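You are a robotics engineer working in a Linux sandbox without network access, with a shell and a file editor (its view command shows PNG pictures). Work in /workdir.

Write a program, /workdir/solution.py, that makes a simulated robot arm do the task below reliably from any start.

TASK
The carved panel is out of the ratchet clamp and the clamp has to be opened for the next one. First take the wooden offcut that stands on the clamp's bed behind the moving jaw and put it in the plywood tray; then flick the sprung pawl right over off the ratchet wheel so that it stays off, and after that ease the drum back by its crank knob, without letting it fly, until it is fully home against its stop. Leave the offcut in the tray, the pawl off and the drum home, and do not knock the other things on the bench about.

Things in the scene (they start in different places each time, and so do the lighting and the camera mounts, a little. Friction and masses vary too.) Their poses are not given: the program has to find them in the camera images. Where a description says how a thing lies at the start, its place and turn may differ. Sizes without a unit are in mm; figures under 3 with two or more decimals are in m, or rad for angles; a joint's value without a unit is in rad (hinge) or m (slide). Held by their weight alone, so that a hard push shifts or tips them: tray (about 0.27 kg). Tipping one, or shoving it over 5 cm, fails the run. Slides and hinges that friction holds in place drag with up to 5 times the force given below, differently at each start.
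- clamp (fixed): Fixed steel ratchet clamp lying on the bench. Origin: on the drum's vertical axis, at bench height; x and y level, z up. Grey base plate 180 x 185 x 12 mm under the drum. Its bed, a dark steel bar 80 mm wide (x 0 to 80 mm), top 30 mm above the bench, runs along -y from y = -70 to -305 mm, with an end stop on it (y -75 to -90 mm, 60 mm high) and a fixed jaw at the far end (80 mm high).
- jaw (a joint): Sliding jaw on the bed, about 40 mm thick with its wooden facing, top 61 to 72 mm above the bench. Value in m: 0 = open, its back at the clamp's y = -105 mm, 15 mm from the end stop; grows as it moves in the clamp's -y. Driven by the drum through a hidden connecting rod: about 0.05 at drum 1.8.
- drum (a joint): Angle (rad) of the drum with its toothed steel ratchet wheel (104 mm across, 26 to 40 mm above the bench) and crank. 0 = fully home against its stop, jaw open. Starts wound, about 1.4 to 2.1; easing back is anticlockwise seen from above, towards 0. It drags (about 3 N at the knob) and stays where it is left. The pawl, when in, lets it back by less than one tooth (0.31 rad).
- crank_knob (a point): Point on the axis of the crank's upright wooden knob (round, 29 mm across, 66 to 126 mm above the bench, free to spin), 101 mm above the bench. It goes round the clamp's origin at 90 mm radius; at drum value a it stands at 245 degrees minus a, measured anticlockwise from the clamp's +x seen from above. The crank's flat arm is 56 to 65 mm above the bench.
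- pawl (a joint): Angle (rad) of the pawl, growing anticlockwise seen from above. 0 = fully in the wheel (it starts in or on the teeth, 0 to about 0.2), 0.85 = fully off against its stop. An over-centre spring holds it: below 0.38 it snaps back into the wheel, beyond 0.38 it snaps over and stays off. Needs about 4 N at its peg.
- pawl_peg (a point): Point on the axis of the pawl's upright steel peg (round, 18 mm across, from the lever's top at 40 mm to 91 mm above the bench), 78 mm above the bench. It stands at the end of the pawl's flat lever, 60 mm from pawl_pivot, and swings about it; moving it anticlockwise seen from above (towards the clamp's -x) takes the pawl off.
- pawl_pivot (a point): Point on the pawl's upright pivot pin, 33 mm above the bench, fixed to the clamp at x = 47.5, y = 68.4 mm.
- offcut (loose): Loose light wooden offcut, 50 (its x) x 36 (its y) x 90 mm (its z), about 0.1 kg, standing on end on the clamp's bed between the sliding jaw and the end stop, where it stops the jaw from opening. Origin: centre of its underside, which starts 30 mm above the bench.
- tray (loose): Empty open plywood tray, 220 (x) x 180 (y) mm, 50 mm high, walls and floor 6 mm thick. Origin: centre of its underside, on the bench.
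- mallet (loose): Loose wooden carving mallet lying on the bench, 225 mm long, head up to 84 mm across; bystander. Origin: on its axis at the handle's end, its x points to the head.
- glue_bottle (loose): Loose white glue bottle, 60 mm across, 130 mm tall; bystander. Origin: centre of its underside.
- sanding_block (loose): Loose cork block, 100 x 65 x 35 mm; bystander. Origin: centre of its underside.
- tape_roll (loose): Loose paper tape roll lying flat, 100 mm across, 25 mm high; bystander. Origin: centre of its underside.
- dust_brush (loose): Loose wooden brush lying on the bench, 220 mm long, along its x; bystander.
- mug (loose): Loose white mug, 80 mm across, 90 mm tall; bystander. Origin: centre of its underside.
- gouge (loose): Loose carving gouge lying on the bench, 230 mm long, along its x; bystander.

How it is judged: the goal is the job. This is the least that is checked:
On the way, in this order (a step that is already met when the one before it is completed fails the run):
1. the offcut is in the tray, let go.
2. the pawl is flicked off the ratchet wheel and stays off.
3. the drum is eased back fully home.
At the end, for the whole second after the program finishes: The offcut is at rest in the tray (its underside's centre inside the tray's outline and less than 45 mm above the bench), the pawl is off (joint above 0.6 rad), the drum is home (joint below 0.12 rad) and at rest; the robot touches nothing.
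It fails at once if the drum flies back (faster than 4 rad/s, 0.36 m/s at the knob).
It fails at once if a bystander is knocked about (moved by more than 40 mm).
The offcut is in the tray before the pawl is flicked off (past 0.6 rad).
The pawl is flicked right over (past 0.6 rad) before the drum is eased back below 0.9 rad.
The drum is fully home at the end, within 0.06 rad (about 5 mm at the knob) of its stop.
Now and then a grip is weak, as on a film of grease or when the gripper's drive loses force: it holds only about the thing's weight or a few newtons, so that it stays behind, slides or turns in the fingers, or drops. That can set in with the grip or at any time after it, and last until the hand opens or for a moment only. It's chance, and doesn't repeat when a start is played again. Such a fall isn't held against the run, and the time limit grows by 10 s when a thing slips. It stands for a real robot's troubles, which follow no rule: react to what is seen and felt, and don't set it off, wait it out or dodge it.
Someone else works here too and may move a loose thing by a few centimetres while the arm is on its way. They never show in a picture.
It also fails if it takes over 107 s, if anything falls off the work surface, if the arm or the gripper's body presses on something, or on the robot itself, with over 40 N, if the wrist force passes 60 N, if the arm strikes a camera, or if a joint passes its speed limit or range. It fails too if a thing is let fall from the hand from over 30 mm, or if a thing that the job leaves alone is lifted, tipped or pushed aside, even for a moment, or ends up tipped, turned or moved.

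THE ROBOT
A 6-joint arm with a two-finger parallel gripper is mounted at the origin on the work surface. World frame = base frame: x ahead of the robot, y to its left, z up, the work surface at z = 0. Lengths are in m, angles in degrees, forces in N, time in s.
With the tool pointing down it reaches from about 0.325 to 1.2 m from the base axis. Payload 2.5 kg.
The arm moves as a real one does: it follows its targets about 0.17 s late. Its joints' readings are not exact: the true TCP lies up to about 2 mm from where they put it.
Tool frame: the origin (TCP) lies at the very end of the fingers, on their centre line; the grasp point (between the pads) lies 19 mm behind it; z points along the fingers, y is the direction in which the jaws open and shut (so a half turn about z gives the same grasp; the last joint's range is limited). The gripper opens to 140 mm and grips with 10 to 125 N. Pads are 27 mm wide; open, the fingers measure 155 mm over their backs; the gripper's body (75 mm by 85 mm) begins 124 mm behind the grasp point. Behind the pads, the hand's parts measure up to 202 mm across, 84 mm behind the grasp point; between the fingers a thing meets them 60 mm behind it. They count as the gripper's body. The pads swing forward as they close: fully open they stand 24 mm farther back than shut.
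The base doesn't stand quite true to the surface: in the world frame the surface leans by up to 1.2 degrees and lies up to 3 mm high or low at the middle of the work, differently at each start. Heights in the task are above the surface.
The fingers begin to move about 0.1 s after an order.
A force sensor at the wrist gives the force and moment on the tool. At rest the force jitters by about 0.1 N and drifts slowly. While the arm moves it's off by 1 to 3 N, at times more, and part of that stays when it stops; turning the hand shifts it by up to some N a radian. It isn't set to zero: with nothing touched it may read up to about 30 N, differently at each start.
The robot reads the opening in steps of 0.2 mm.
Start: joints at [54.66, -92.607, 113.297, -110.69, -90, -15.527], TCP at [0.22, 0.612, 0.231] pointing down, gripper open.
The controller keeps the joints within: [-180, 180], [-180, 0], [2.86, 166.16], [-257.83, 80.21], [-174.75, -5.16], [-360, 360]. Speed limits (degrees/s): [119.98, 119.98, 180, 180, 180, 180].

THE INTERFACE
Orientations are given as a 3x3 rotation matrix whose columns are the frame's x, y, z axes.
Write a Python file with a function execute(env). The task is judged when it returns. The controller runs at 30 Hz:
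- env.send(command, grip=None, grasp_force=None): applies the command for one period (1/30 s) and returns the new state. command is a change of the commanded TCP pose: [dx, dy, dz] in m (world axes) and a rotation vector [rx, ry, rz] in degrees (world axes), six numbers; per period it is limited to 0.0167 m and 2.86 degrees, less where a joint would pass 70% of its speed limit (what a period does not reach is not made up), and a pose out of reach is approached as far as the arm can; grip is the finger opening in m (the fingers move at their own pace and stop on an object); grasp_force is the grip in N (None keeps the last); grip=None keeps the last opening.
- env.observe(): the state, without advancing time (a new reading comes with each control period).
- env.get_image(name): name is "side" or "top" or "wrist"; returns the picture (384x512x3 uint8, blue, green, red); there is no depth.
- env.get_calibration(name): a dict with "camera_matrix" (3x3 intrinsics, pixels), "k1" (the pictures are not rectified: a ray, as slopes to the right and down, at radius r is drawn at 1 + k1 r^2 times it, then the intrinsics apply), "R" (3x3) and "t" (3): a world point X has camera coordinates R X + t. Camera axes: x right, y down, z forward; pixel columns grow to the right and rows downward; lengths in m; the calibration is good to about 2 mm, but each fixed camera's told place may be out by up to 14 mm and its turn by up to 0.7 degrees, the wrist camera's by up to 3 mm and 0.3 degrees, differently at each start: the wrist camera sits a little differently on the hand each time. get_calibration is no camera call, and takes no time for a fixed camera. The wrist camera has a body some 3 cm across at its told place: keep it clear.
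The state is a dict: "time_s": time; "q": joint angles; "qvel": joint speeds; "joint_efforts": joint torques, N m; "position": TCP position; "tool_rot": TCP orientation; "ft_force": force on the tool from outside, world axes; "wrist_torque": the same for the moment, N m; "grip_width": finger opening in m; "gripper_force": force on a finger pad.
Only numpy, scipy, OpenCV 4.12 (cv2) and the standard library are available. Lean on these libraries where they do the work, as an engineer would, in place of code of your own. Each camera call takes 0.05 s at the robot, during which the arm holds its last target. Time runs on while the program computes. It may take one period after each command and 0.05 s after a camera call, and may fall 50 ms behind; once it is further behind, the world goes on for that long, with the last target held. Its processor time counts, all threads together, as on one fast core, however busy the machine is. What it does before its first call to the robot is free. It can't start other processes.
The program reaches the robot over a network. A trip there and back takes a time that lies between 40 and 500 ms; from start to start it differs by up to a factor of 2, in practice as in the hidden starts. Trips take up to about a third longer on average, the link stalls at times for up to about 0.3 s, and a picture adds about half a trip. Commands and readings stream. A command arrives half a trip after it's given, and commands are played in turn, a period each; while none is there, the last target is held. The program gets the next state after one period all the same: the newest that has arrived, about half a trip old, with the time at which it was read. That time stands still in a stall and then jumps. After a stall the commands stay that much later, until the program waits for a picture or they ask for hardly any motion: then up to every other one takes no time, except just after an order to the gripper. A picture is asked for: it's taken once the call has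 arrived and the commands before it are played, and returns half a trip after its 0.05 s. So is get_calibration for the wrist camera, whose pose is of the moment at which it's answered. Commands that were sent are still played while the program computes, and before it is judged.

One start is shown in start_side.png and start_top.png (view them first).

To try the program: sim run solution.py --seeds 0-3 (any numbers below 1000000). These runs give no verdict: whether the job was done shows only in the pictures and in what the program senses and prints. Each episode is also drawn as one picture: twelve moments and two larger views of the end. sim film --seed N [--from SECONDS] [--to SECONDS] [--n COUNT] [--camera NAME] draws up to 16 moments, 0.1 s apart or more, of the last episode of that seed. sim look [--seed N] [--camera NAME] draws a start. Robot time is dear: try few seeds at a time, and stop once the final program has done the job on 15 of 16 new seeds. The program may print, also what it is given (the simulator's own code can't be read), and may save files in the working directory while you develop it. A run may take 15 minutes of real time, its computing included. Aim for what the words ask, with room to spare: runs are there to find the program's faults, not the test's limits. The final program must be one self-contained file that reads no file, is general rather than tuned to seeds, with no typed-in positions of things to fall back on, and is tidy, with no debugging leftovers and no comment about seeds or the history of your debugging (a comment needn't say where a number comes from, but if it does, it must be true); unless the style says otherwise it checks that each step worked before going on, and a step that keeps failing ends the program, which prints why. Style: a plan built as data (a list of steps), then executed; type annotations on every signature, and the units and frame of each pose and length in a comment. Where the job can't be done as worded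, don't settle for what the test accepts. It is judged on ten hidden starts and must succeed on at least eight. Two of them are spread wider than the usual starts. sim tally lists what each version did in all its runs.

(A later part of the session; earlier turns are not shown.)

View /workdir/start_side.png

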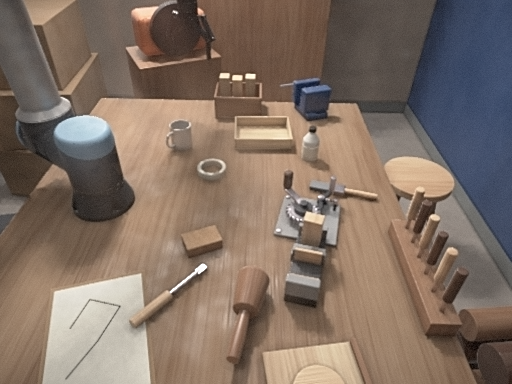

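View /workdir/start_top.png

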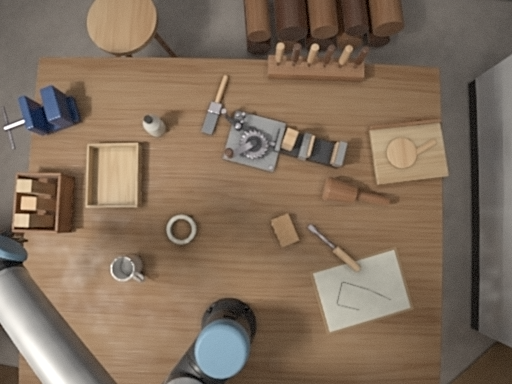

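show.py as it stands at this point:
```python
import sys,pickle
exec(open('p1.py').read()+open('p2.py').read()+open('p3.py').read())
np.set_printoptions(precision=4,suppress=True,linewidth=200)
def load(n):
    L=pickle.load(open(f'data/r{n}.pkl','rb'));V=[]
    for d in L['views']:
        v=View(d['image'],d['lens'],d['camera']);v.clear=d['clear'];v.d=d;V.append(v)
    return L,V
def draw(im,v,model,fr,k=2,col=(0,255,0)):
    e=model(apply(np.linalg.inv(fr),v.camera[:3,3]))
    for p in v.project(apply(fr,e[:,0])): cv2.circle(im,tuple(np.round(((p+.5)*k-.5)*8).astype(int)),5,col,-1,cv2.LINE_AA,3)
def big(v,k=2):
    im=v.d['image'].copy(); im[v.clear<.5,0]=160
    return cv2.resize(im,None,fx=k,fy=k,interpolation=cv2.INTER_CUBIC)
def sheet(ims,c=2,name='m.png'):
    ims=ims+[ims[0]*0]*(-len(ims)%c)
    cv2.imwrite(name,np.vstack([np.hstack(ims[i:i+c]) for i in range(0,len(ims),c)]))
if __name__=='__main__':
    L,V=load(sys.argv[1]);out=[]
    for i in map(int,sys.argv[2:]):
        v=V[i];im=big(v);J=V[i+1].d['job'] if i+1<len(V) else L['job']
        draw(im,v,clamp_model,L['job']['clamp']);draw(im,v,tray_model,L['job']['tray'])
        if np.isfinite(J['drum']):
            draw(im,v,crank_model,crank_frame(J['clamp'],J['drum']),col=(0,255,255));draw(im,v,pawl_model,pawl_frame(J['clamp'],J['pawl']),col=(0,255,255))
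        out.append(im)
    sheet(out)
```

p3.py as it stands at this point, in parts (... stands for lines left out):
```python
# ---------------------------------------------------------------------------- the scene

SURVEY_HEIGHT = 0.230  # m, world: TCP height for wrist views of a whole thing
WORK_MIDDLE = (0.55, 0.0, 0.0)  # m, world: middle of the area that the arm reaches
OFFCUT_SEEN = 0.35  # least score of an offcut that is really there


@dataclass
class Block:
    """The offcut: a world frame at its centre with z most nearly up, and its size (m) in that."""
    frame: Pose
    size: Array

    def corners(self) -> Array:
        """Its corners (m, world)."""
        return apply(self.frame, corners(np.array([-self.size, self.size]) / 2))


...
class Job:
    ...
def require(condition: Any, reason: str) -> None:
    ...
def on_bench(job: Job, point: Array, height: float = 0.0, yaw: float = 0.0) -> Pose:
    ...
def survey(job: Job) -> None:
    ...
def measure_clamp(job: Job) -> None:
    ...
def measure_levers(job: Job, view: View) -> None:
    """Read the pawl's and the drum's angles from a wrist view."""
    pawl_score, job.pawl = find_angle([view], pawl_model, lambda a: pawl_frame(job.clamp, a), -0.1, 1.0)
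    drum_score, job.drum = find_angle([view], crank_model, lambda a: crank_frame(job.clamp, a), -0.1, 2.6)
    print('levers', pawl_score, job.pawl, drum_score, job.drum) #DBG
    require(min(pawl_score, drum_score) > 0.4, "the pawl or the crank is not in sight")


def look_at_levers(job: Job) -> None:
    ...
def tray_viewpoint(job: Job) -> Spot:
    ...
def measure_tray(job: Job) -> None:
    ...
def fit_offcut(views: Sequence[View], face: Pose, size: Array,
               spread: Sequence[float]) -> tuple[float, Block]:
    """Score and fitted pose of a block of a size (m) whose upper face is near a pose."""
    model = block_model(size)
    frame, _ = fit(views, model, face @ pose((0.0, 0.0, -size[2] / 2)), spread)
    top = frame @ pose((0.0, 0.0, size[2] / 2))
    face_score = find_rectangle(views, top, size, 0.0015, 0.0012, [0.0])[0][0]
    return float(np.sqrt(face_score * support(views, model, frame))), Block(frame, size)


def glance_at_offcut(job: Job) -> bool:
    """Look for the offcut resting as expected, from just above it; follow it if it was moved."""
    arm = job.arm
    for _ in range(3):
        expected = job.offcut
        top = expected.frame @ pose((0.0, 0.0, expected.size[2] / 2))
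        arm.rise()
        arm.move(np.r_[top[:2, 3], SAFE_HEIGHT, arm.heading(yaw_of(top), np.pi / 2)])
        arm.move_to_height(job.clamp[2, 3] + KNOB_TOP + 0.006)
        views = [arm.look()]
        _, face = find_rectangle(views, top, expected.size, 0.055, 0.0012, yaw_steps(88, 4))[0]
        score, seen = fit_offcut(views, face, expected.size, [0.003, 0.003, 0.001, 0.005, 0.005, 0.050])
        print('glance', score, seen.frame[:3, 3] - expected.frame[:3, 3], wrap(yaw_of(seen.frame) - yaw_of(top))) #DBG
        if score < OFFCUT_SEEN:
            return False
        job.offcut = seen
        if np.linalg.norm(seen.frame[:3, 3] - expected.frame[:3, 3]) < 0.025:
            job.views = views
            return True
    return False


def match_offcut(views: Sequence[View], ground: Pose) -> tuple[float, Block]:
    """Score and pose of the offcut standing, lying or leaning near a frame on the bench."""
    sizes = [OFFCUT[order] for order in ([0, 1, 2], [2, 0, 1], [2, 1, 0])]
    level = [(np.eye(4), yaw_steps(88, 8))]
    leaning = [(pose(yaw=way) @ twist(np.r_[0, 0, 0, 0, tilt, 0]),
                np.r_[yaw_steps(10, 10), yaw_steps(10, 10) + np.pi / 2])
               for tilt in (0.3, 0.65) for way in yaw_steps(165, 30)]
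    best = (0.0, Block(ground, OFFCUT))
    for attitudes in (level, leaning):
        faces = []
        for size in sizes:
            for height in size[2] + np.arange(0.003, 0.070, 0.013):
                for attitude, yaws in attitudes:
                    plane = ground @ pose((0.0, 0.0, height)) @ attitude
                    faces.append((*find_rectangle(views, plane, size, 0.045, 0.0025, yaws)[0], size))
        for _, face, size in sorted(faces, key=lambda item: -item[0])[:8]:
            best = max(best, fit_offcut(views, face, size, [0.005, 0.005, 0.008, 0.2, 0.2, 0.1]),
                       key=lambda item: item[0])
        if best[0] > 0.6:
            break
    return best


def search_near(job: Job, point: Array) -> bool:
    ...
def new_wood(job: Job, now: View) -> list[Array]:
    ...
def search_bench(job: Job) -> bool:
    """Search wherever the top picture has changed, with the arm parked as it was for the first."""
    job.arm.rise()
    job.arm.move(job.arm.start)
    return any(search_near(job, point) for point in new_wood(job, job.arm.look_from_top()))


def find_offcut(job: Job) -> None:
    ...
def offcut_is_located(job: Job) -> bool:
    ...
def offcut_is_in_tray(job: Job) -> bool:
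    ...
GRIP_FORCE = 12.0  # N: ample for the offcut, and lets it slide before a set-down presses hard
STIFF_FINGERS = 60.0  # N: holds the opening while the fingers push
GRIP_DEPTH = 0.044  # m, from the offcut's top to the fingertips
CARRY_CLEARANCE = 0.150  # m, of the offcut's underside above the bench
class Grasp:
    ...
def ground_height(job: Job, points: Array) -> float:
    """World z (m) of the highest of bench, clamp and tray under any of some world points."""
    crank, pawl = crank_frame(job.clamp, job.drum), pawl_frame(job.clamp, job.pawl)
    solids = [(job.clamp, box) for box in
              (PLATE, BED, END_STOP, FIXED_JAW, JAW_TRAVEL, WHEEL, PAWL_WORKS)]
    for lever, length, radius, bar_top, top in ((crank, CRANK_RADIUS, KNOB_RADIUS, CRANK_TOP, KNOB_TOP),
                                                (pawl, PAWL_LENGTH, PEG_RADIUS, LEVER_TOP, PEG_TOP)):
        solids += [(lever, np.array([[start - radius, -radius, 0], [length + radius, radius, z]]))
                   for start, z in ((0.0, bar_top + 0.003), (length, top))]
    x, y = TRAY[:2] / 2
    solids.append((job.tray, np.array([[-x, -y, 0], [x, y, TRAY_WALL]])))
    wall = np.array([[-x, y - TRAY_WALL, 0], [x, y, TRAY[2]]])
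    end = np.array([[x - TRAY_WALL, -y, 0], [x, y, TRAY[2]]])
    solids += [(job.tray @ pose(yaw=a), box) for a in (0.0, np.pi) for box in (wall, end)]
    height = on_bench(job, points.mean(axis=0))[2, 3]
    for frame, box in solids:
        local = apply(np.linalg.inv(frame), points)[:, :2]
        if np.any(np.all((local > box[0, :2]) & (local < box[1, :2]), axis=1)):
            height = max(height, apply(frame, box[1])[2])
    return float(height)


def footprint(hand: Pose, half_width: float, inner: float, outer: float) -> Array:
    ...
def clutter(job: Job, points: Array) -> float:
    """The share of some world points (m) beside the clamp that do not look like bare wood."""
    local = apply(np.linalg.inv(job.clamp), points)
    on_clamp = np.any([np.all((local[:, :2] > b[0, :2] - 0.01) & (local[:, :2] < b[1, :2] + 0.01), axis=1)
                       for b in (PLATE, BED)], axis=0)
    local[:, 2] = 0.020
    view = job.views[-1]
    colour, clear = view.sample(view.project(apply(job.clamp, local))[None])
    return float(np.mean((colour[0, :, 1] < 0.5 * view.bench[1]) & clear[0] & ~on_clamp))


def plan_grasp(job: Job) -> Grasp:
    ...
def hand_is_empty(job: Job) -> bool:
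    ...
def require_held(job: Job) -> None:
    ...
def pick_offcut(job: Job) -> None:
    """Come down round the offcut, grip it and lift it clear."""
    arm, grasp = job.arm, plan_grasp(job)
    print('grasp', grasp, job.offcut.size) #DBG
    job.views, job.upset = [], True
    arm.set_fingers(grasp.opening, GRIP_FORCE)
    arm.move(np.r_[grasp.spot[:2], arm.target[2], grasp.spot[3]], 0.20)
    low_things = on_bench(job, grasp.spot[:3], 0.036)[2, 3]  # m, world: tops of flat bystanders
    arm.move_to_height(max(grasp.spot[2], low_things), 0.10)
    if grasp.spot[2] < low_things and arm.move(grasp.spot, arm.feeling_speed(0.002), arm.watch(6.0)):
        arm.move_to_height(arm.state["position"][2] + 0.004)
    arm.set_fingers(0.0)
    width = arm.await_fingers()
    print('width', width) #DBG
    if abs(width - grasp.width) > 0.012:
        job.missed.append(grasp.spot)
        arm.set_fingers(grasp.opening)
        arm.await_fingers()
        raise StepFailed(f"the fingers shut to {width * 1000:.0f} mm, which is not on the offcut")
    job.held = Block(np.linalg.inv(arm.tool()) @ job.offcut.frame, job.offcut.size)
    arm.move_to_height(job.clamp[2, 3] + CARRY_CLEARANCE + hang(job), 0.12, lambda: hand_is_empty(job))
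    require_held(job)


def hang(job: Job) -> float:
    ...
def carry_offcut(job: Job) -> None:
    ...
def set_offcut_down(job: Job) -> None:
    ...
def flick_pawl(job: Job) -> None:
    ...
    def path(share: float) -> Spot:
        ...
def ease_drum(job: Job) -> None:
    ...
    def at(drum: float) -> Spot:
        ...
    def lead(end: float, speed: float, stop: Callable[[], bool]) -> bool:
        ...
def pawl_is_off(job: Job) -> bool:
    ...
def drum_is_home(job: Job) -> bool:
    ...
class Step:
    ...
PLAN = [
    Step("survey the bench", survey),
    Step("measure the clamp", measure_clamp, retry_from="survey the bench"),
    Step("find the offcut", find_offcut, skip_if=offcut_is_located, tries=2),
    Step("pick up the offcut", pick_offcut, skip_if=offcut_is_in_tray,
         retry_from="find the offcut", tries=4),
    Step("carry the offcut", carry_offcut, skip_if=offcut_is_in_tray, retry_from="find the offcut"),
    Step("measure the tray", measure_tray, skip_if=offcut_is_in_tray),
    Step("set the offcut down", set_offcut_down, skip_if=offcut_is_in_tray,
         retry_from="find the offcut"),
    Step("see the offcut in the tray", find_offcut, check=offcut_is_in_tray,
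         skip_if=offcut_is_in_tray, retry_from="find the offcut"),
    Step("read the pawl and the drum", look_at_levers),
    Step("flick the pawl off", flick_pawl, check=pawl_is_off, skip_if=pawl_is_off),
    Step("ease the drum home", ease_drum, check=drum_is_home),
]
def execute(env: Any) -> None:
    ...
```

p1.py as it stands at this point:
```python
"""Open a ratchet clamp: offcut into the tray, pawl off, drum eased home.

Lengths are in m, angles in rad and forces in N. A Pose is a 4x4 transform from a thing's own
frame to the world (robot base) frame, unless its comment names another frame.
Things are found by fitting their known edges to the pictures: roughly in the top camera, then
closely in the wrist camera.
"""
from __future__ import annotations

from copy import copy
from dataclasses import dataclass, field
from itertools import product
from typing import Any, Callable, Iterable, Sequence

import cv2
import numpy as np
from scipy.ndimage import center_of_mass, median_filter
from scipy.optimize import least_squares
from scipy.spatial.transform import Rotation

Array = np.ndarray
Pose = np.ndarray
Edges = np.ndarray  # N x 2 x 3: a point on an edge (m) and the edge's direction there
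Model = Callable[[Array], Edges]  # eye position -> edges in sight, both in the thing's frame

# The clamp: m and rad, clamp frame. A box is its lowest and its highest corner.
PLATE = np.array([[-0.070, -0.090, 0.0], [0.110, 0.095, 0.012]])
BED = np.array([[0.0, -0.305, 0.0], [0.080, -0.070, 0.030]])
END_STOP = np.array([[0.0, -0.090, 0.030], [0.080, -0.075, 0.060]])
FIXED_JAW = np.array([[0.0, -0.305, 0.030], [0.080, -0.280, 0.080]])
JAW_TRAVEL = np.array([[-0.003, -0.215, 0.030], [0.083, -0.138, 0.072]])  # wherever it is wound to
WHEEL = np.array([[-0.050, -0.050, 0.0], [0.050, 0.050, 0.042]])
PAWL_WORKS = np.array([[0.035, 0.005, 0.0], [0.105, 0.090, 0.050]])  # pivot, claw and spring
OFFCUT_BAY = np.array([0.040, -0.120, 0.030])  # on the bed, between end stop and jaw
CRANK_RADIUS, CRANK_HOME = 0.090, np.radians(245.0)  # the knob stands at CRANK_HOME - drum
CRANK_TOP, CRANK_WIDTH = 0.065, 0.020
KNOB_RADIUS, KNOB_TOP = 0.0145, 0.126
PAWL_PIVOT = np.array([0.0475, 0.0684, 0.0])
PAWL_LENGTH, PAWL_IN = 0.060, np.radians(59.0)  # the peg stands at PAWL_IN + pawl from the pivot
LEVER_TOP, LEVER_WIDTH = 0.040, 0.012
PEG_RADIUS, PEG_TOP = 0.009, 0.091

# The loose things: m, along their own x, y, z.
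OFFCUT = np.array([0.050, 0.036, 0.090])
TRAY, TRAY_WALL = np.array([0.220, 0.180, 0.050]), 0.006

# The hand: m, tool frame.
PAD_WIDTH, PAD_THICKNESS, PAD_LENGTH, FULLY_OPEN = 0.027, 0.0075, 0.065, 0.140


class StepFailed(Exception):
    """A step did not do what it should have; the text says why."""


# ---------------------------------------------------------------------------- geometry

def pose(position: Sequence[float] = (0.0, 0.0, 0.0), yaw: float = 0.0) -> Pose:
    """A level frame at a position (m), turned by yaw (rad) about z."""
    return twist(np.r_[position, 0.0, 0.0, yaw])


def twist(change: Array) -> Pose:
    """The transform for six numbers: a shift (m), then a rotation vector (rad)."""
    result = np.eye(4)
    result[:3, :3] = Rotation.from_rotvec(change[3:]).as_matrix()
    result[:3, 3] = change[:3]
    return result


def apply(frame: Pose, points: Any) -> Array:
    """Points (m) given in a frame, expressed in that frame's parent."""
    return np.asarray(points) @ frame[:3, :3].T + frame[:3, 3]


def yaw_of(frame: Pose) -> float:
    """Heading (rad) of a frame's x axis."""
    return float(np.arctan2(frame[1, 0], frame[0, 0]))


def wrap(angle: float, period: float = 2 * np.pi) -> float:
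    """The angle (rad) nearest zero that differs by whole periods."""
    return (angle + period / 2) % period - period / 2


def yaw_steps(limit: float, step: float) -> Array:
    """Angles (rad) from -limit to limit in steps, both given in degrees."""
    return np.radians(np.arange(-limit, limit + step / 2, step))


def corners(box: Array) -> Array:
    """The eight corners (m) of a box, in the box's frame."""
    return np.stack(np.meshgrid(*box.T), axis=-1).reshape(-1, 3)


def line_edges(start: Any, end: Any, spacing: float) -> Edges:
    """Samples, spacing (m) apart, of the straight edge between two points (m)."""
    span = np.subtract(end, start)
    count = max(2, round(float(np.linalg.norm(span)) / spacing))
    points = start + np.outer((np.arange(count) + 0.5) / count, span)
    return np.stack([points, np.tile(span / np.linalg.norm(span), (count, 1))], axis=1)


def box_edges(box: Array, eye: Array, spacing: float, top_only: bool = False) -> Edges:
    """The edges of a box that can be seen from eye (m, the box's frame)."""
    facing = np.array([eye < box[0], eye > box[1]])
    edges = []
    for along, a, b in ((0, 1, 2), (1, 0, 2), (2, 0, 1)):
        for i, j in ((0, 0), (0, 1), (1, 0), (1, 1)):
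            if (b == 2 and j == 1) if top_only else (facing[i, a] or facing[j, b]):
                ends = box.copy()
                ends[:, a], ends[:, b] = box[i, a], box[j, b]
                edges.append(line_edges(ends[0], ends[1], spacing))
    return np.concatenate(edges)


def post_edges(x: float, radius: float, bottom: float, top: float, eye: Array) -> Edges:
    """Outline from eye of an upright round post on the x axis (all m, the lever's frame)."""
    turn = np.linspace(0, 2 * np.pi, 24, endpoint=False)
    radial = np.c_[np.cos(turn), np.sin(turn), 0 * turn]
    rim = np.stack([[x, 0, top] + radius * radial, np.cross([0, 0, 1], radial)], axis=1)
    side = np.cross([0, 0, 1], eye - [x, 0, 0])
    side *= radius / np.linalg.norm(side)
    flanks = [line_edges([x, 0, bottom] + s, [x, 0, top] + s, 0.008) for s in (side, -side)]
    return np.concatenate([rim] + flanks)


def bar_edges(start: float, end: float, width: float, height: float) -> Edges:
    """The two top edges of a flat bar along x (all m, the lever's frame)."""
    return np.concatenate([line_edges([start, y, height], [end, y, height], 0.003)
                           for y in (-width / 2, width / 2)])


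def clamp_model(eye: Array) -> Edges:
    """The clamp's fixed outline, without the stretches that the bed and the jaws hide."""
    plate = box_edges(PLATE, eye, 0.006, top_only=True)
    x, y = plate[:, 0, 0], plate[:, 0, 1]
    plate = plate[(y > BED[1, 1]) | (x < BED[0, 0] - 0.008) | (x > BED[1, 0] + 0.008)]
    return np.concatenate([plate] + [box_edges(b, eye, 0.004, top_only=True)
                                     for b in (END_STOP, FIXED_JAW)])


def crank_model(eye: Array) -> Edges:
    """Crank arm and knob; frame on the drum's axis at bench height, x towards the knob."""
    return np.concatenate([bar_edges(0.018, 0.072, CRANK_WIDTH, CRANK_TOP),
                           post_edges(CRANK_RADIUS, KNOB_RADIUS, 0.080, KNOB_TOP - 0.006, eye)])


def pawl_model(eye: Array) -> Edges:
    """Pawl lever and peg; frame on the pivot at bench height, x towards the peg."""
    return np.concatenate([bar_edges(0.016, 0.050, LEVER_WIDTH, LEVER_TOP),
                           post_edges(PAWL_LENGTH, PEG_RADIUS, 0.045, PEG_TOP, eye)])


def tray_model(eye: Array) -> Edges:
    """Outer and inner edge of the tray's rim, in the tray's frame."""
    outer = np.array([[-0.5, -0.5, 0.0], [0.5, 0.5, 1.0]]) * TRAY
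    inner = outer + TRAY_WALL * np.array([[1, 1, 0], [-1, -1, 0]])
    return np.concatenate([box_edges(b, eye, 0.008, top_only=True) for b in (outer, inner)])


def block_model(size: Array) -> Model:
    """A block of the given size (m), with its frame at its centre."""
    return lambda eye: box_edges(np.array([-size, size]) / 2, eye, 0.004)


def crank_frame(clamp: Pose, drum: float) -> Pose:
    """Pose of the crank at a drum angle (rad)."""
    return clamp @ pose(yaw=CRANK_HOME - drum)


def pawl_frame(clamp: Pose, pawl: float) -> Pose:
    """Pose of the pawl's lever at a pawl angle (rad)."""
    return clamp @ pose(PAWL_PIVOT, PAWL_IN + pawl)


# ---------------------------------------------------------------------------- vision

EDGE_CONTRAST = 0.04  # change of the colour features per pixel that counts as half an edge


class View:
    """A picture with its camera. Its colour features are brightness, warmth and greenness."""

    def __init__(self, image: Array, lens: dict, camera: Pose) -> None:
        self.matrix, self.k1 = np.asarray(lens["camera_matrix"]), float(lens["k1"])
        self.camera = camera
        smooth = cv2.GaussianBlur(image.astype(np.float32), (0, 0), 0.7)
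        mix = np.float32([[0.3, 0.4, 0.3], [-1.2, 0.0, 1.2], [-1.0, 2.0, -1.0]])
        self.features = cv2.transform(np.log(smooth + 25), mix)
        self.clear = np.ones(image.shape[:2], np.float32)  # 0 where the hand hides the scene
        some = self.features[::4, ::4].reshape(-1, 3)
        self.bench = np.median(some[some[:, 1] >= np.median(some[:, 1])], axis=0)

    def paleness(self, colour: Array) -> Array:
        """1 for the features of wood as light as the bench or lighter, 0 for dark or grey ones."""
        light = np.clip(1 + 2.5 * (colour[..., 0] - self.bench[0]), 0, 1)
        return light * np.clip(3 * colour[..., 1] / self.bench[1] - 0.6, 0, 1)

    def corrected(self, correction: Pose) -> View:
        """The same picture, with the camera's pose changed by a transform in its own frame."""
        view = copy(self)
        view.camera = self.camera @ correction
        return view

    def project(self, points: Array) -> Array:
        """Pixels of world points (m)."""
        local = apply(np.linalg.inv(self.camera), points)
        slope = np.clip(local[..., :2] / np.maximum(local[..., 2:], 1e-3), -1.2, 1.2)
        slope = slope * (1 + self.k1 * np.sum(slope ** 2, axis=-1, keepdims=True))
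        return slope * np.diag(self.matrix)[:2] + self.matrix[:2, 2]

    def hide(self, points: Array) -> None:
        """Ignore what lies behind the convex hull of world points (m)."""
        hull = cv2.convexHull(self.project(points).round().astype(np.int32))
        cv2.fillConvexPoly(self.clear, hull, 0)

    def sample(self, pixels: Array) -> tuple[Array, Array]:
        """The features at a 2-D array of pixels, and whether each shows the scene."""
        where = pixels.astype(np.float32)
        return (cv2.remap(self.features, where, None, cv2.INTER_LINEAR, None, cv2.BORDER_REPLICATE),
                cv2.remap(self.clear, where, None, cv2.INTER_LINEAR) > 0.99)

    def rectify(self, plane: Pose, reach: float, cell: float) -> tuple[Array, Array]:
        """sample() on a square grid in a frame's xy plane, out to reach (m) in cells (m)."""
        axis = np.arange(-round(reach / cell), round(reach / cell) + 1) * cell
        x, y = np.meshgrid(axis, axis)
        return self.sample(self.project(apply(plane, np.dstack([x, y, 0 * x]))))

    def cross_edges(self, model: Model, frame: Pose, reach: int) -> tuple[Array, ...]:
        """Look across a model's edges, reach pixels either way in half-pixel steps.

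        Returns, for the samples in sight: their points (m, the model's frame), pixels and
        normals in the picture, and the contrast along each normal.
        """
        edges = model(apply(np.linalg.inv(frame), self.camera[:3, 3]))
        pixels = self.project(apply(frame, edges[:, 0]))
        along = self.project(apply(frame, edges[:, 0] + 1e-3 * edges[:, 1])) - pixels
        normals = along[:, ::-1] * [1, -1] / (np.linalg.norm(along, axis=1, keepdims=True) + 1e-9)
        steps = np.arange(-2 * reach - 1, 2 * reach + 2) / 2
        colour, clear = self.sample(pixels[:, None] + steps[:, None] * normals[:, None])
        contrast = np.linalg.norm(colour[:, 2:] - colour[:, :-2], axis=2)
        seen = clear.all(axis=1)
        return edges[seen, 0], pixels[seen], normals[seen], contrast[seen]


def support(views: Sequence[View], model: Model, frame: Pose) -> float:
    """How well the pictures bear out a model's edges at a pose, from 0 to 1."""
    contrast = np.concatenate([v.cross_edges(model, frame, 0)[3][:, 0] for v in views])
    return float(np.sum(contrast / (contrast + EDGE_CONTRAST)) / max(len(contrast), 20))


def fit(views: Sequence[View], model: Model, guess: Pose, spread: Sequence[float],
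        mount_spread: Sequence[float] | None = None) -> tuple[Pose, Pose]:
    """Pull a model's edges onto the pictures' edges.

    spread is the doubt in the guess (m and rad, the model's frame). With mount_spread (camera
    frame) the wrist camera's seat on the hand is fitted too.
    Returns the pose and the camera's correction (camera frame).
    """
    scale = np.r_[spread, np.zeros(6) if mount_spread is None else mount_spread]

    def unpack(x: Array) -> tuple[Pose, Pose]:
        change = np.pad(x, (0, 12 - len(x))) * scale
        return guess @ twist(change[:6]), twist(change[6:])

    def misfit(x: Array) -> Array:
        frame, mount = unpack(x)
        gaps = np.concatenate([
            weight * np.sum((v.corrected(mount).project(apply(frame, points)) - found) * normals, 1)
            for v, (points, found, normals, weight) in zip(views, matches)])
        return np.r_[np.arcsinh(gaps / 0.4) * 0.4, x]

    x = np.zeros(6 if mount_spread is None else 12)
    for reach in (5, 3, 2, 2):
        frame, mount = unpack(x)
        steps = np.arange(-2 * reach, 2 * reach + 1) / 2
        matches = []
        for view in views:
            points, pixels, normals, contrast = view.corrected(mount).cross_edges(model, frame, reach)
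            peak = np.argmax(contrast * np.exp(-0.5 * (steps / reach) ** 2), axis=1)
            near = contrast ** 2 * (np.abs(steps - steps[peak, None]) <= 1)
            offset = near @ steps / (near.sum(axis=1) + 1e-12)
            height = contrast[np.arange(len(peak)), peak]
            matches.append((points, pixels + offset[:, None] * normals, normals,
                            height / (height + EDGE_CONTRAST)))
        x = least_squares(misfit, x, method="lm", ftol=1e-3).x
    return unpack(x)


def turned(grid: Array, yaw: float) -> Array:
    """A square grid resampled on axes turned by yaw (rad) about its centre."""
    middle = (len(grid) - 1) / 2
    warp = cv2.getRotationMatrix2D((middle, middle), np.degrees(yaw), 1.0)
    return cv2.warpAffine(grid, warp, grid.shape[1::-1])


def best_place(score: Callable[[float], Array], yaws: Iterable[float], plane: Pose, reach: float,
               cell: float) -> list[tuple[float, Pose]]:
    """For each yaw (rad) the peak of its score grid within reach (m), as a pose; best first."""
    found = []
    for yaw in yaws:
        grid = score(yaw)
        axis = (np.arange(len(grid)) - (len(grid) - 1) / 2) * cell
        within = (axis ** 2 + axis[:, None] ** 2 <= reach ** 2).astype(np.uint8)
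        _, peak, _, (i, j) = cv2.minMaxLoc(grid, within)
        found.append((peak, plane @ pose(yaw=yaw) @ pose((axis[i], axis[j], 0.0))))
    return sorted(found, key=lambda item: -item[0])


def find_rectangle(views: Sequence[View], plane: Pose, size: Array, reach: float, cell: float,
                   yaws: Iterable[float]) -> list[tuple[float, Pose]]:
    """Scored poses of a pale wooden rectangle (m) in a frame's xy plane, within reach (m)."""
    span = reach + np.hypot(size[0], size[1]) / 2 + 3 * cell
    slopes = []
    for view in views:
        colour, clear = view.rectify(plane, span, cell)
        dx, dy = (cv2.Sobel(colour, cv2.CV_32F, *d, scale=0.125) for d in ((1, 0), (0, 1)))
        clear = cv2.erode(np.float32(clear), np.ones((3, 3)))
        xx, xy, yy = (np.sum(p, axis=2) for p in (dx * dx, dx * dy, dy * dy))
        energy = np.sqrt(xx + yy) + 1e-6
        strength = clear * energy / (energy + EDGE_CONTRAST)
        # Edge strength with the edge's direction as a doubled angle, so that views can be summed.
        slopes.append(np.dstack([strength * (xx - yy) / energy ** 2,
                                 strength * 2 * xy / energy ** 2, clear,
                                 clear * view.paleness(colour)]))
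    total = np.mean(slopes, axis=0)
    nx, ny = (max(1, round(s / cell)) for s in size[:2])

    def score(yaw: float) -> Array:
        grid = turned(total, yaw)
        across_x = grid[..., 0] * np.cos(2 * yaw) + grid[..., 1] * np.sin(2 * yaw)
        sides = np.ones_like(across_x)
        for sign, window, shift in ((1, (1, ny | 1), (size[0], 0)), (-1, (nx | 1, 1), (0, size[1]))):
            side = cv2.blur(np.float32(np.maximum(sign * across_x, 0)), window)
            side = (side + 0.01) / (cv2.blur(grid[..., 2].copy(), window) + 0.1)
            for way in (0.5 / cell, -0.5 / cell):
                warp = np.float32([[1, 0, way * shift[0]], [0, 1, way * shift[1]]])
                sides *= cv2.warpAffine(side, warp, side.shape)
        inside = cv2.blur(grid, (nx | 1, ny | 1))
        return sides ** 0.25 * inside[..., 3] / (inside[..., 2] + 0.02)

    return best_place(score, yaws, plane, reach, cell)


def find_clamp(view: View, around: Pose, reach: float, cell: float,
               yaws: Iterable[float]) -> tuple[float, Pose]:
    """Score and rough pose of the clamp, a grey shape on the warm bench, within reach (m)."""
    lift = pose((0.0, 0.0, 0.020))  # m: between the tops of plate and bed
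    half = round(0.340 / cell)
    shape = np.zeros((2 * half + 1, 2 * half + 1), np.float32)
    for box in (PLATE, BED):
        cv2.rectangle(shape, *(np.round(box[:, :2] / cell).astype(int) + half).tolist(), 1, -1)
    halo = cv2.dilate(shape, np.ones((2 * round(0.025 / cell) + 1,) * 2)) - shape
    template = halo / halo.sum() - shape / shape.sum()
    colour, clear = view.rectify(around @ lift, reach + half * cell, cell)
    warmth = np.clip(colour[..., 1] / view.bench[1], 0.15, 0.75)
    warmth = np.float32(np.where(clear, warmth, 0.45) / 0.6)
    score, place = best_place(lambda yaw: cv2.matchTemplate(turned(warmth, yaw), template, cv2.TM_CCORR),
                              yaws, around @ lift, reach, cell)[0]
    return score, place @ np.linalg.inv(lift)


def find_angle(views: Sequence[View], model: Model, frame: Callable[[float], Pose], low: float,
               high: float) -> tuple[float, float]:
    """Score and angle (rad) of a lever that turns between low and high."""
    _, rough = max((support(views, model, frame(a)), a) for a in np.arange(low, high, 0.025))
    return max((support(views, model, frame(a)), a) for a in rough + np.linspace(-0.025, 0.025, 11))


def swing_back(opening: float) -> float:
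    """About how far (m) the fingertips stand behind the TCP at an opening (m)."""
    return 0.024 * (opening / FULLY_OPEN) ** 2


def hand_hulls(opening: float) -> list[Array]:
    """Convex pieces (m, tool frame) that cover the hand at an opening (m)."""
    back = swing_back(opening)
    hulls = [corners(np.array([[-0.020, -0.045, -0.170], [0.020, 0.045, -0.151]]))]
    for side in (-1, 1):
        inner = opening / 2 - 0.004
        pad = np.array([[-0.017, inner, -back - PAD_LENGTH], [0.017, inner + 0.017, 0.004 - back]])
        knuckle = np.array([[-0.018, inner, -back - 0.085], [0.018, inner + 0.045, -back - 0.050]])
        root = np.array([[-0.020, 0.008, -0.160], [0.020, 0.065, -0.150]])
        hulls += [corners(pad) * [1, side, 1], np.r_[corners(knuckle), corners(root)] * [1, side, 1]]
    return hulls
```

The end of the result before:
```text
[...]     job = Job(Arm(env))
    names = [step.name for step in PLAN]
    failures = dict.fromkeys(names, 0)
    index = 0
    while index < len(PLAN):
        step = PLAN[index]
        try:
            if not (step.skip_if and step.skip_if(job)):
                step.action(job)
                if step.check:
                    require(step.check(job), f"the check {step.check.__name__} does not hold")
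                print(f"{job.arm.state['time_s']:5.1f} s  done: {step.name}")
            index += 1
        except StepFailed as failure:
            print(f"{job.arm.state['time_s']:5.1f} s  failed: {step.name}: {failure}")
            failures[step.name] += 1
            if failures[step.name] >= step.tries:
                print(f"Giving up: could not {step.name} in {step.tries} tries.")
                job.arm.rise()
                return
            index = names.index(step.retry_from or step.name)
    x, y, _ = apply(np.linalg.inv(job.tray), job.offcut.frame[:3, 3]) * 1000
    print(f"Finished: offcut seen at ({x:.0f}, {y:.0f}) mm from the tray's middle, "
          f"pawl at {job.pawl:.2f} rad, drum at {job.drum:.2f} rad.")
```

```bash
cd /workdir; cat > t5.py <<'E'
from show import *
for n,i in (('e5ab',17),('a45c',6),('789b',10)):
    L,V=load(n);vs=V[i:i+3]
    class J: clamp=L['job']['clamp'];tray=L['job']['tray']
    for d in ((.11,0),(-.11,0),(.07,.09),(-.1,-.085),(.08,-.09)):
        p=apply(J.tray,(*d,0));sc,b=match_offcut(vs,on_bench(J,p));print(n,d,round(sc,3),b.size,apply(np.linalg.inv(J.tray),b.frame[:3,3]))
E
python3 t5.py
```

```text
e5ab (0.11, 0) 0.302 [0.09  0.05  0.036] [ 0.0737 -0.0109  0.0132]
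e5ab (-0.11, 0) 0.388 [0.09  0.05  0.036] [-0.0698  0.0182  0.0192]
e5ab (0.07, 0.09) 0.374 [0.09  0.05  0.036] [0.0351 0.1054 0.0748]
e5ab (-0.1, -0.085) 0.335 [0.09  0.05  0.036] [-0.0713 -0.0561  0.0182]
e5ab (0.08, -0.09) 0.297 [0.09  0.05  0.036] [ 0.0723 -0.0711  0.0077]
a45c (0.11, 0) 0.322 [0.09  0.05  0.036] [ 0.0817 -0.0108  0.0591]
a45c (-0.11, 0) 0.33 [0.09  0.05  0.036] [-0.1092 -0.0416  0.0746]
a45c (0.07, 0.09) 0.337 [0.09  0.036 0.05 ] [0.0541 0.1266 0.0704]
a45c (-0.1, -0.085) 0.362 [0.09  0.036 0.05 ] [-0.1174 -0.0426  0.07  ]
a45c (0.08, -0.09) 0.332 [0.09  0.05  0.036] [ 0.056  -0.125   0.0093]
789b (0.11, 0) 0.352 [0.09  0.05  0.036] [ 0.0668 -0.0175  0.0269]
789b (-0.11, 0) 0.325 [0.09  0.036 0.05 ] [-0.0683  0.007   0.0162]
789b (0.07, 0.09) 0.397 [0.09  0.036 0.05 ] [0.0673 0.0826 0.0165]
789b (-0.1, -0.085) 0.348 [0.09  0.05  0.036] [-0.0669 -0.1145  0.0248]
789b (0.08, -0.09) 0.364 [0.09  0.036 0.05 ] [ 0.0831 -0.131   0.0572]
```

```bash
cd /workdir; cat > t6.py <<'E'
from show import *
import os
C=[]
if not os.path.exists('cases.pkl'):
  for n,i in (('e5ab',17),('a45c',6),('789b',10)):
    L,V=load(n);vs=V[i:i+3]
    class J: clamp=L['job']['clamp'];tray=L['job']['tray']
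    for d in ((.11,0),(-.11,0),(.07,.09),(-.1,-.085),(.08,-.09)):
        sc,b=match_offcut(vs,on_bench(J,apply(J.tray,(*d,0))));C.append(('F',n,i,3,sc,b.frame,b.size))
  for n,i,p in (('41cf',5,(.67,-.142,0)),('41cf',5,(.698,-.217,0)),('de0f',5,(.335,-.19,0))):
    L,V=load(n);vs=V[i:i+3]
    class J: clamp=L['job']['clamp']
    sc,b=match_offcut(vs,on_bench(J,np.array(p)));C.append(('F',n,i,3,sc,b.frame,b.size))
  for n,i in (('de0f',5),('41cf',8),('2776',5),('a45c',6),('e5ab',5),('e5ab',10),('e5ab',16),('789b',10),('bd60',5),('789b',5)):
    L,V=load(n);vs=V[i:i+3]
    class J: clamp=L['job']['clamp']
    s=[v.d['state'] for v in vs]; T=np.eye(4);T[:3,:3]=s[0]['tool_rot']
    p=(s[0]['position']+s[1]['position'])/2+0.035*T[:3,0]
    sc,b=match_offcut(vs,on_bench(J,p,yaw=yaw_of(T)));C.append(('T',n,i,3,sc,b.frame,b.size))
  pickle.dump(C,open('cases.pkl','wb'))
C=pickle.load(open('cases.pkl','rb'))
for k,n,i,m,sc,fr,size in C:
    vs=load(n)[1][i:i+m];r=[];q=[]
    h=size/2;P=np.array([[1,1,1],[1,-1,1],[-1,-1,1],[-1,1,1]])*h
    for a,b in zip(P,np.roll(P,1,0)):
        c=np.concatenate([v.cross_edges(lambda e:line_edges(a,b,0.003),fr,4)[3] for v in vs])
        r.append(np.mean(np.abs(c.argmax(1)-8)<=2) if len(c) else 0)
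        mid=c[:,7:10].max(1);q.append(np.mean(mid/(mid+EDGE_CONTRAST)))
    print(k,n,i,round(sc,2),np.round(np.sort(r),2),np.round(np.sort(q),2),round(np.prod(r)**.25,2), round(np.mean(r),2))
E
python3 t6.py
```

```text
F e5ab 17 0.3 [0.37 0.47 0.63 0.84] [0.27 0.3  0.4  0.77] 0.55 0.58
F e5ab 17 0.39 [0.26 0.39 0.61 0.8 ] [0.37 0.45 0.51 0.8 ] 0.47 0.51
F e5ab 17 0.37 [0.27 0.38 0.45 0.91] [0.31 0.44 0.47 0.73] 0.45 0.5
F e5ab 17 0.34 [0.31 0.47 0.59 1.  ] [0.3  0.39 0.44 0.83] 0.54 0.59
F e5ab 17 0.3 [0.3  0.43 0.5  0.75] [0.29 0.36 0.47 0.74] 0.47 0.5
F a45c 6 0.32 [0.22 0.31 0.5  0.61] [0.24 0.31 0.45 0.67] 0.38 0.41
F a45c 6 0.33 [0.34 0.38 0.47 0.5 ] [0.34 0.43 0.65 0.67] 0.42 0.42
F a45c 6 0.34 [0.   0.42 0.62 0.89] [0.36 0.44 0.73  nan] 0.0 0.48
F a45c 6 0.36 [0.23 0.43 0.46 0.67] [0.3  0.39 0.68 0.69] 0.42 0.45
F a45c 6 0.33 [0.25 0.38 0.48 0.5 ] [0.41 0.5  0.67 0.75] 0.39 0.4
F 789b 10 0.35 [0.07 0.45 0.5  0.98] [0.3  0.41 0.47 0.84] 0.35 0.5
F 789b 10 0.32 [0.36 0.64 0.66 0.97] [0.34 0.38 0.4  0.81] 0.62 0.66
F 789b 10 0.4 [0.56 0.61 0.64 1.  ] [0.31 0.41 0.76 0.85] 0.68 0.7
F 789b 10 0.35 [0.15 0.44 0.74 0.98] [0.38 0.4  0.44 0.82] 0.47 0.58
F 789b 10 0.36 [0.   0.48 0.49 0.88] [0.42 0.47 0.71  nan] 0.0 0.46
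F 41cf 5 0.28 [0.21 0.33 0.37 0.63] [0.37 0.43 0.57 0.62] 0.36 0.39
F 41cf 5 0.29 [0.33 0.36 0.5  0.67] [0.37 0.49 0.74 0.78] 0.45 0.47
F de0f 5 0.33 [0.38 0.46 0.67 0.78] [0.36 0.44 0.51 0.62] 0.55 0.57
T de0f 5 0.71 [0.38 1.   1.   1.  ] [0.66 0.81 0.83 0.89] 0.78 0.84
T 41cf 8 0.65 [0.89 0.97 0.99 1.  ] [0.72 0.72 0.74 0.85] 0.96 0.96
T 2776 5 0.68 [0.77 0.97 0.99 1.  ] [0.58 0.81 0.91 0.91] 0.93 0.93
T a45c 6 0.58 [0.92 0.98 1.   1.  ] [0.62 0.67 0.71 0.75] 0.97 0.97
T e5ab 5 0.7 [0.99 1.   1.   1.  ] [0.74 0.81 0.83 0.85] 1.0 1.0
T e5ab 10 0.47 [0.69 0.73 0.8  0.98] [0.42 0.49 0.55 0.76] 0.79 0.8
T e5ab 16 0.42 [0.51 0.7  0.8  0.94] [0.36 0.5  0.52 0.74] 0.72 0.74
T 789b 10 0.51 [0.88 0.89 0.98 1.  ] [0.54 0.57 0.68 0.76] 0.93 0.94
T bd60 5 0.65 [0.83 0.97 1.   1.  ] [0.68 0.7  0.79 0.86] 0.95 0.95
T 789b 5 0.69 [0.93 1.   1.   1.  ] [0.76 0.77 0.8  0.85] 0.98 0.98
numpy/_core/fromnumeric.py:3860: RuntimeWarning: Mean of empty slice.
  return _methods._mean(a, axis=axis, dtype=dtype,
numpy/_core/_methods.py:144: RuntimeWarning: invalid value encountered in divide
  ret = ret.dtype.type(ret / rcount)
```

```bash
cd /workdir; python3 - <<'E'
def rep(s,a,b):
    assert s.count(a)==1,a
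    return s.replace(a,b)
s=open('p3.py').read()
s=rep(s,'OFFCUT_SEEN = 0.35  # least score of an offcut that is really there','''OFFCUT_SEEN = 0.30  # least score of an offcut that is really there
OFFCUT_CONFIRMED = 0.22  # the same, for one that is just where it was expected''')
s=rep(s,'''    return float(np.sqrt(face_score * support(views, model, frame))), Block(frame, size)''','''    box = np.array([-size, size]) / 2
    across = np.concatenate([v.cross_edges(lambda eye: box_edges(box, eye, 0.003, True), frame, 4)[3]
                             for v in views])
    on_edge = np.abs(across.argmax(axis=1) - across.shape[1] // 2) <= 2  # unlike grain or shadow
    score = np.sqrt(face_score * support(views, model, frame)) * on_edge.sum() / max(len(on_edge), 20)
    return float(score), Block(frame, size)''')
s=rep(s,'''        if score < OFFCUT_SEEN:
            return False
        job.offcut = seen
        if np.linalg.norm(seen.frame[:3, 3] - expected.frame[:3, 3]) < 0.025:''','''        moved = np.linalg.norm(seen.frame[:3, 3] - expected.frame[:3, 3])
        if score < (OFFCUT_CONFIRMED if moved < 0.005 else OFFCUT_SEEN):
            return False
        job.offcut = seen
        if moved < 0.025:''')
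s=rep(s,"if best[0] > 0.6:","if best[0] > 0.5:")
s=rep(s,'''    """Search wherever the top picture has changed, with the arm parked as it was for the first."""''','''    """Search where the top picture has changed, then on the clamp's bed where the offcut stood.

    The arm is parked as it was for the first picture, so that its shadow is the same.
    """''')
s=rep(s,'''    return any(search_near(job, point) for point in new_wood(job, job.arm.look_from_top()))''','''    places = new_wood(job, job.arm.look_from_top()) + [apply(job.clamp, OFFCUT_BAY)]
    return any(search_near(job, place) for place in places)''')
s=rep(s,'''"""The offcut: a world frame at its centre with z most nearly up, and its size (m) in that."""''','''"""The offcut: a frame at its centre, z out of its upper face, and its size (m) in that frame."""''')
s=rep(s,'"""Its corners (m, world)."""','"""Its corners (m), in the frame that its pose is given in."""')
s=rep(s,'''    pawl_score, job.pawl = find_angle([view], pawl_model, lambda a: pawl_frame(job.clamp, a), -0.1, 1.0)
    drum_score, job.drum = find_angle([view], crank_model, lambda a: crank_frame(job.clamp, a), -0.1, 2.6)''','''    pawl_score, job.pawl = find_angle([view], pawl_model, partial(pawl_frame, job.clamp), -0.1, 1.0)
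    drum_score, job.drum = find_angle([view], crank_model, partial(crank_frame, job.clamp), -0.1, 2.6)''')
s=rep(s,'''    on_clamp = np.any([np.all((local[:, :2] > b[0, :2] - 0.01) & (local[:, :2] < b[1, :2] + 0.01), axis=1)
                       for b in (PLATE, BED)], axis=0)
''','''    on_clamp = over(PLATE, local, 0.010) | over(BED, local, 0.010)
''')
s=rep(s,'''        local = apply(np.linalg.inv(frame), points)[:, :2]
        if np.any(np.all((local > box[0, :2]) & (local < box[1, :2]), axis=1)):''','''        if over(box, apply(np.linalg.inv(frame), points)).any():''')
s=rep(s,'''    arm.move_to_height(job.clamp[2, 3] + CARRY_CLEARANCE + hang(job), 0.12, lambda: hand_is_empty(job))''','''    carry_height = job.clamp[2, 3] + CARRY_CLEARANCE + hang(job)  # m, world
    arm.move_to_height(carry_height, 0.12, lambda: hand_is_empty(job))''')
s=rep(s,'''    """Come down round the offcut, grip it and lift it clear."""''','''    """Come down round the offcut, by feel where something flat could be in the way; grip and lift."""''')
open('p3.py','w').write(s)
s=open('p1.py').read()
s=rep(s,"from itertools","from functools import partial\nfrom itertools")
s=rep(s,"def line_edges",'''def over(box: Array, points: Array, margin: float = 0.0) -> Array:
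    """Which points (m, the box's frame) lie within margin (m) of a box, seen from above."""
    xy = points[:, :2]
    return np.all((xy > box[0, :2] - margin) & (xy < box[1, :2] + margin), axis=1)


def line_edges''')
open('p1.py','w').write(s)
E
rm cases.pkl; python3 t6.py 2>/dev/null | cut -c1-20 | xargs -n 24
cat > drop2.py <<'E'

# stay-behind (early opening) or a brief loosening that lets the offcut slide
DROP_LO,DROP_HI=3,12
E
cat p1.py p2.py p3.py hooks.py drop.py drop2.py > dev.py; sim run dev.py --seeds 18-19 | grep -v "done: \(survey\|measure\|carry\|read\)\|levers"
```

```text
F e5ab 17 0.16 [0.37 F e5ab 17 0.24 [0.46 F e5ab 17 0.18 [0.35 F e5ab 17 0.19 [0.28 F e5ab 17 0.16
[0.28 F a45c 6 0.14 [0.24 F a45c 6 0.14 [0.34 F a45c 6 0.22 [0. F a45c 6 0.19 [0.35 F a45c 6
0.19 [0.17 F 789b 10 0.17 [0.2 F 789b 10 0.21 [0.36 F 789b 10 0.3 [0.61 F 789b 10 0.22 [0.3 F 789b
10 0.26 [0. F 41cf 5 0.12 [0.26 F 41cf 5 0.13 [0.33 F de0f 5 0.17 [0.38 T de0f 5 0.57 [0.38 T
41cf 8 0.64 [0.89 T 2776 5 0.65 [0.77 T a45c 6 0.56 [0.88 T e5ab 5 0.7 [0.99 1 T e5ab 10 0.38
[0.65 T e5ab 16 0.31 [0.51 T 789b 10 0.48 [0.89 T bd60 5 0.6 [0.83 0 T 789b 5 0.67 [0.93
seed 18: ran (68.7 s, 1.71 s of it while the program computed)
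  peaks (forces smoothed over 0.04 s; joint_speed as a share of its limit): {'wrist_N': 25.96, 'joint_speed': 0.38}; upsets: ['tray was moved 35 mm at 25.9 s']
  printed:
    glance 0.5933429529321642 [0.0062 0.0028 0.    ] 0.008896153534033502
      9.8 s  done: find the offcut
    grasp Grasp(spot=array([ 0.5166, -0.0879,  0.0775,  1.0606]), opening=np.float64(0.11109816249878002), width=np.float64(0.05)) [0.05  0.036 0.09 ]
    width 0.049693
    FORCED DROP 11 12.3167 [ 0.0441 -0.1142  0.0949]
     13.1 s  failed: pick up the offcut: the offcut slipped out of the hand
    search [ 0.5166 -0.0879  0.0765] 0.5465549795398799 [0.05  0.036 0.09 ] [ 0.5165 -0.0821  0.0776] [-0.0094 -0.026   0.9996] 17.8667
     17.4 s  done: find the offcut
    grasp Grasp(spot=array([ 0.5165, -0.0821,  0.0786,  1.0536]), opening=np.float64(0.11085110480633087), width=np.float64(0.05)) [0.05  0.036 0.09 ]
    width 0.049693
     22.2 s  done: pick up the offcut
    tray 0.6386715026476149 [-0.0036  0.0013]
    placed -0.0016912934576589142 -0.0025976331360946722 True
     33.3 s  done: set the offcut down
    glance 0.40974588532324924 [ 0.0001  0.0001 -0.0004] 0.008754207119803237
    tray 0.7225890368291272 [0.0311 0.0169]
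    tray 0.7162150441121315 [0.0007 0.0005]
     39.6 s  done: see the offcut in the tray
     50.6 s  done: flick the pawl off
    drum False True -0.052770114942528146 0.1733866709358544
     67.2 s  done: ease the drum home
    Finished: offcut seen at (-30, -14) mm from the tray's middle, pawl at 0.85 rad, drum at -0.01 rad.
    saved data/rc954.pkl
seed 19: ran (51.51 s, 1.1 s of it while the program computed)
  peaks (forces smoothed over 0.04 s; joint_speed as a share of its limit): {'wrist_N': 44.34, 'joint_speed': 0.42}
  printed:
    glance 0.6083283292863236 [-0.0008  0.0058 -0.    ] 0.007664704852916593
      8.7 s  done: find the offcut
    grasp Grasp(spot=array([ 0.5789, -0.0647,  0.0734,  1.4358]), opening=np.float64(0.11104204358322814), width=np.float64(0.05)) [0.05  0.036 0.09 ]
    width 0.049693
    FORCED DROP 4 10.8833 [ 0.0384 -0.1143  0.0767]
     12.2 s  done: pick up the offcut
    tray 0.6149491201215812 [-0.0061 -0.0042]
    placed 0.015190211362128815 0.012860759493670888 True
     20.1 s  done: set the offcut down
    glance 0.5383940744868543 [ 0.0002 -0.0007 -0.0006] 0.01065441281939039
    tray 0.6877704753154489 [0.0006 0.0004]
     24.7 s  done: see the offcut in the tray
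     34.6 s  done: flick the pawl off
    drum False True -0.0546457765667574 0.10680093210400032
     50.1 s  done: ease the drum home
    Finished: offcut seen at (3, 2) mm from the tray's middle, pawl at 0.85 rad, drum at -0.00 rad.
    saved data/r2e97.pkl
seed 18 drawn, picture: /workdir/pics/film_22_18.png
seed 19 drawn, picture: /workdir/pics/film_22_19.png
2 run
```

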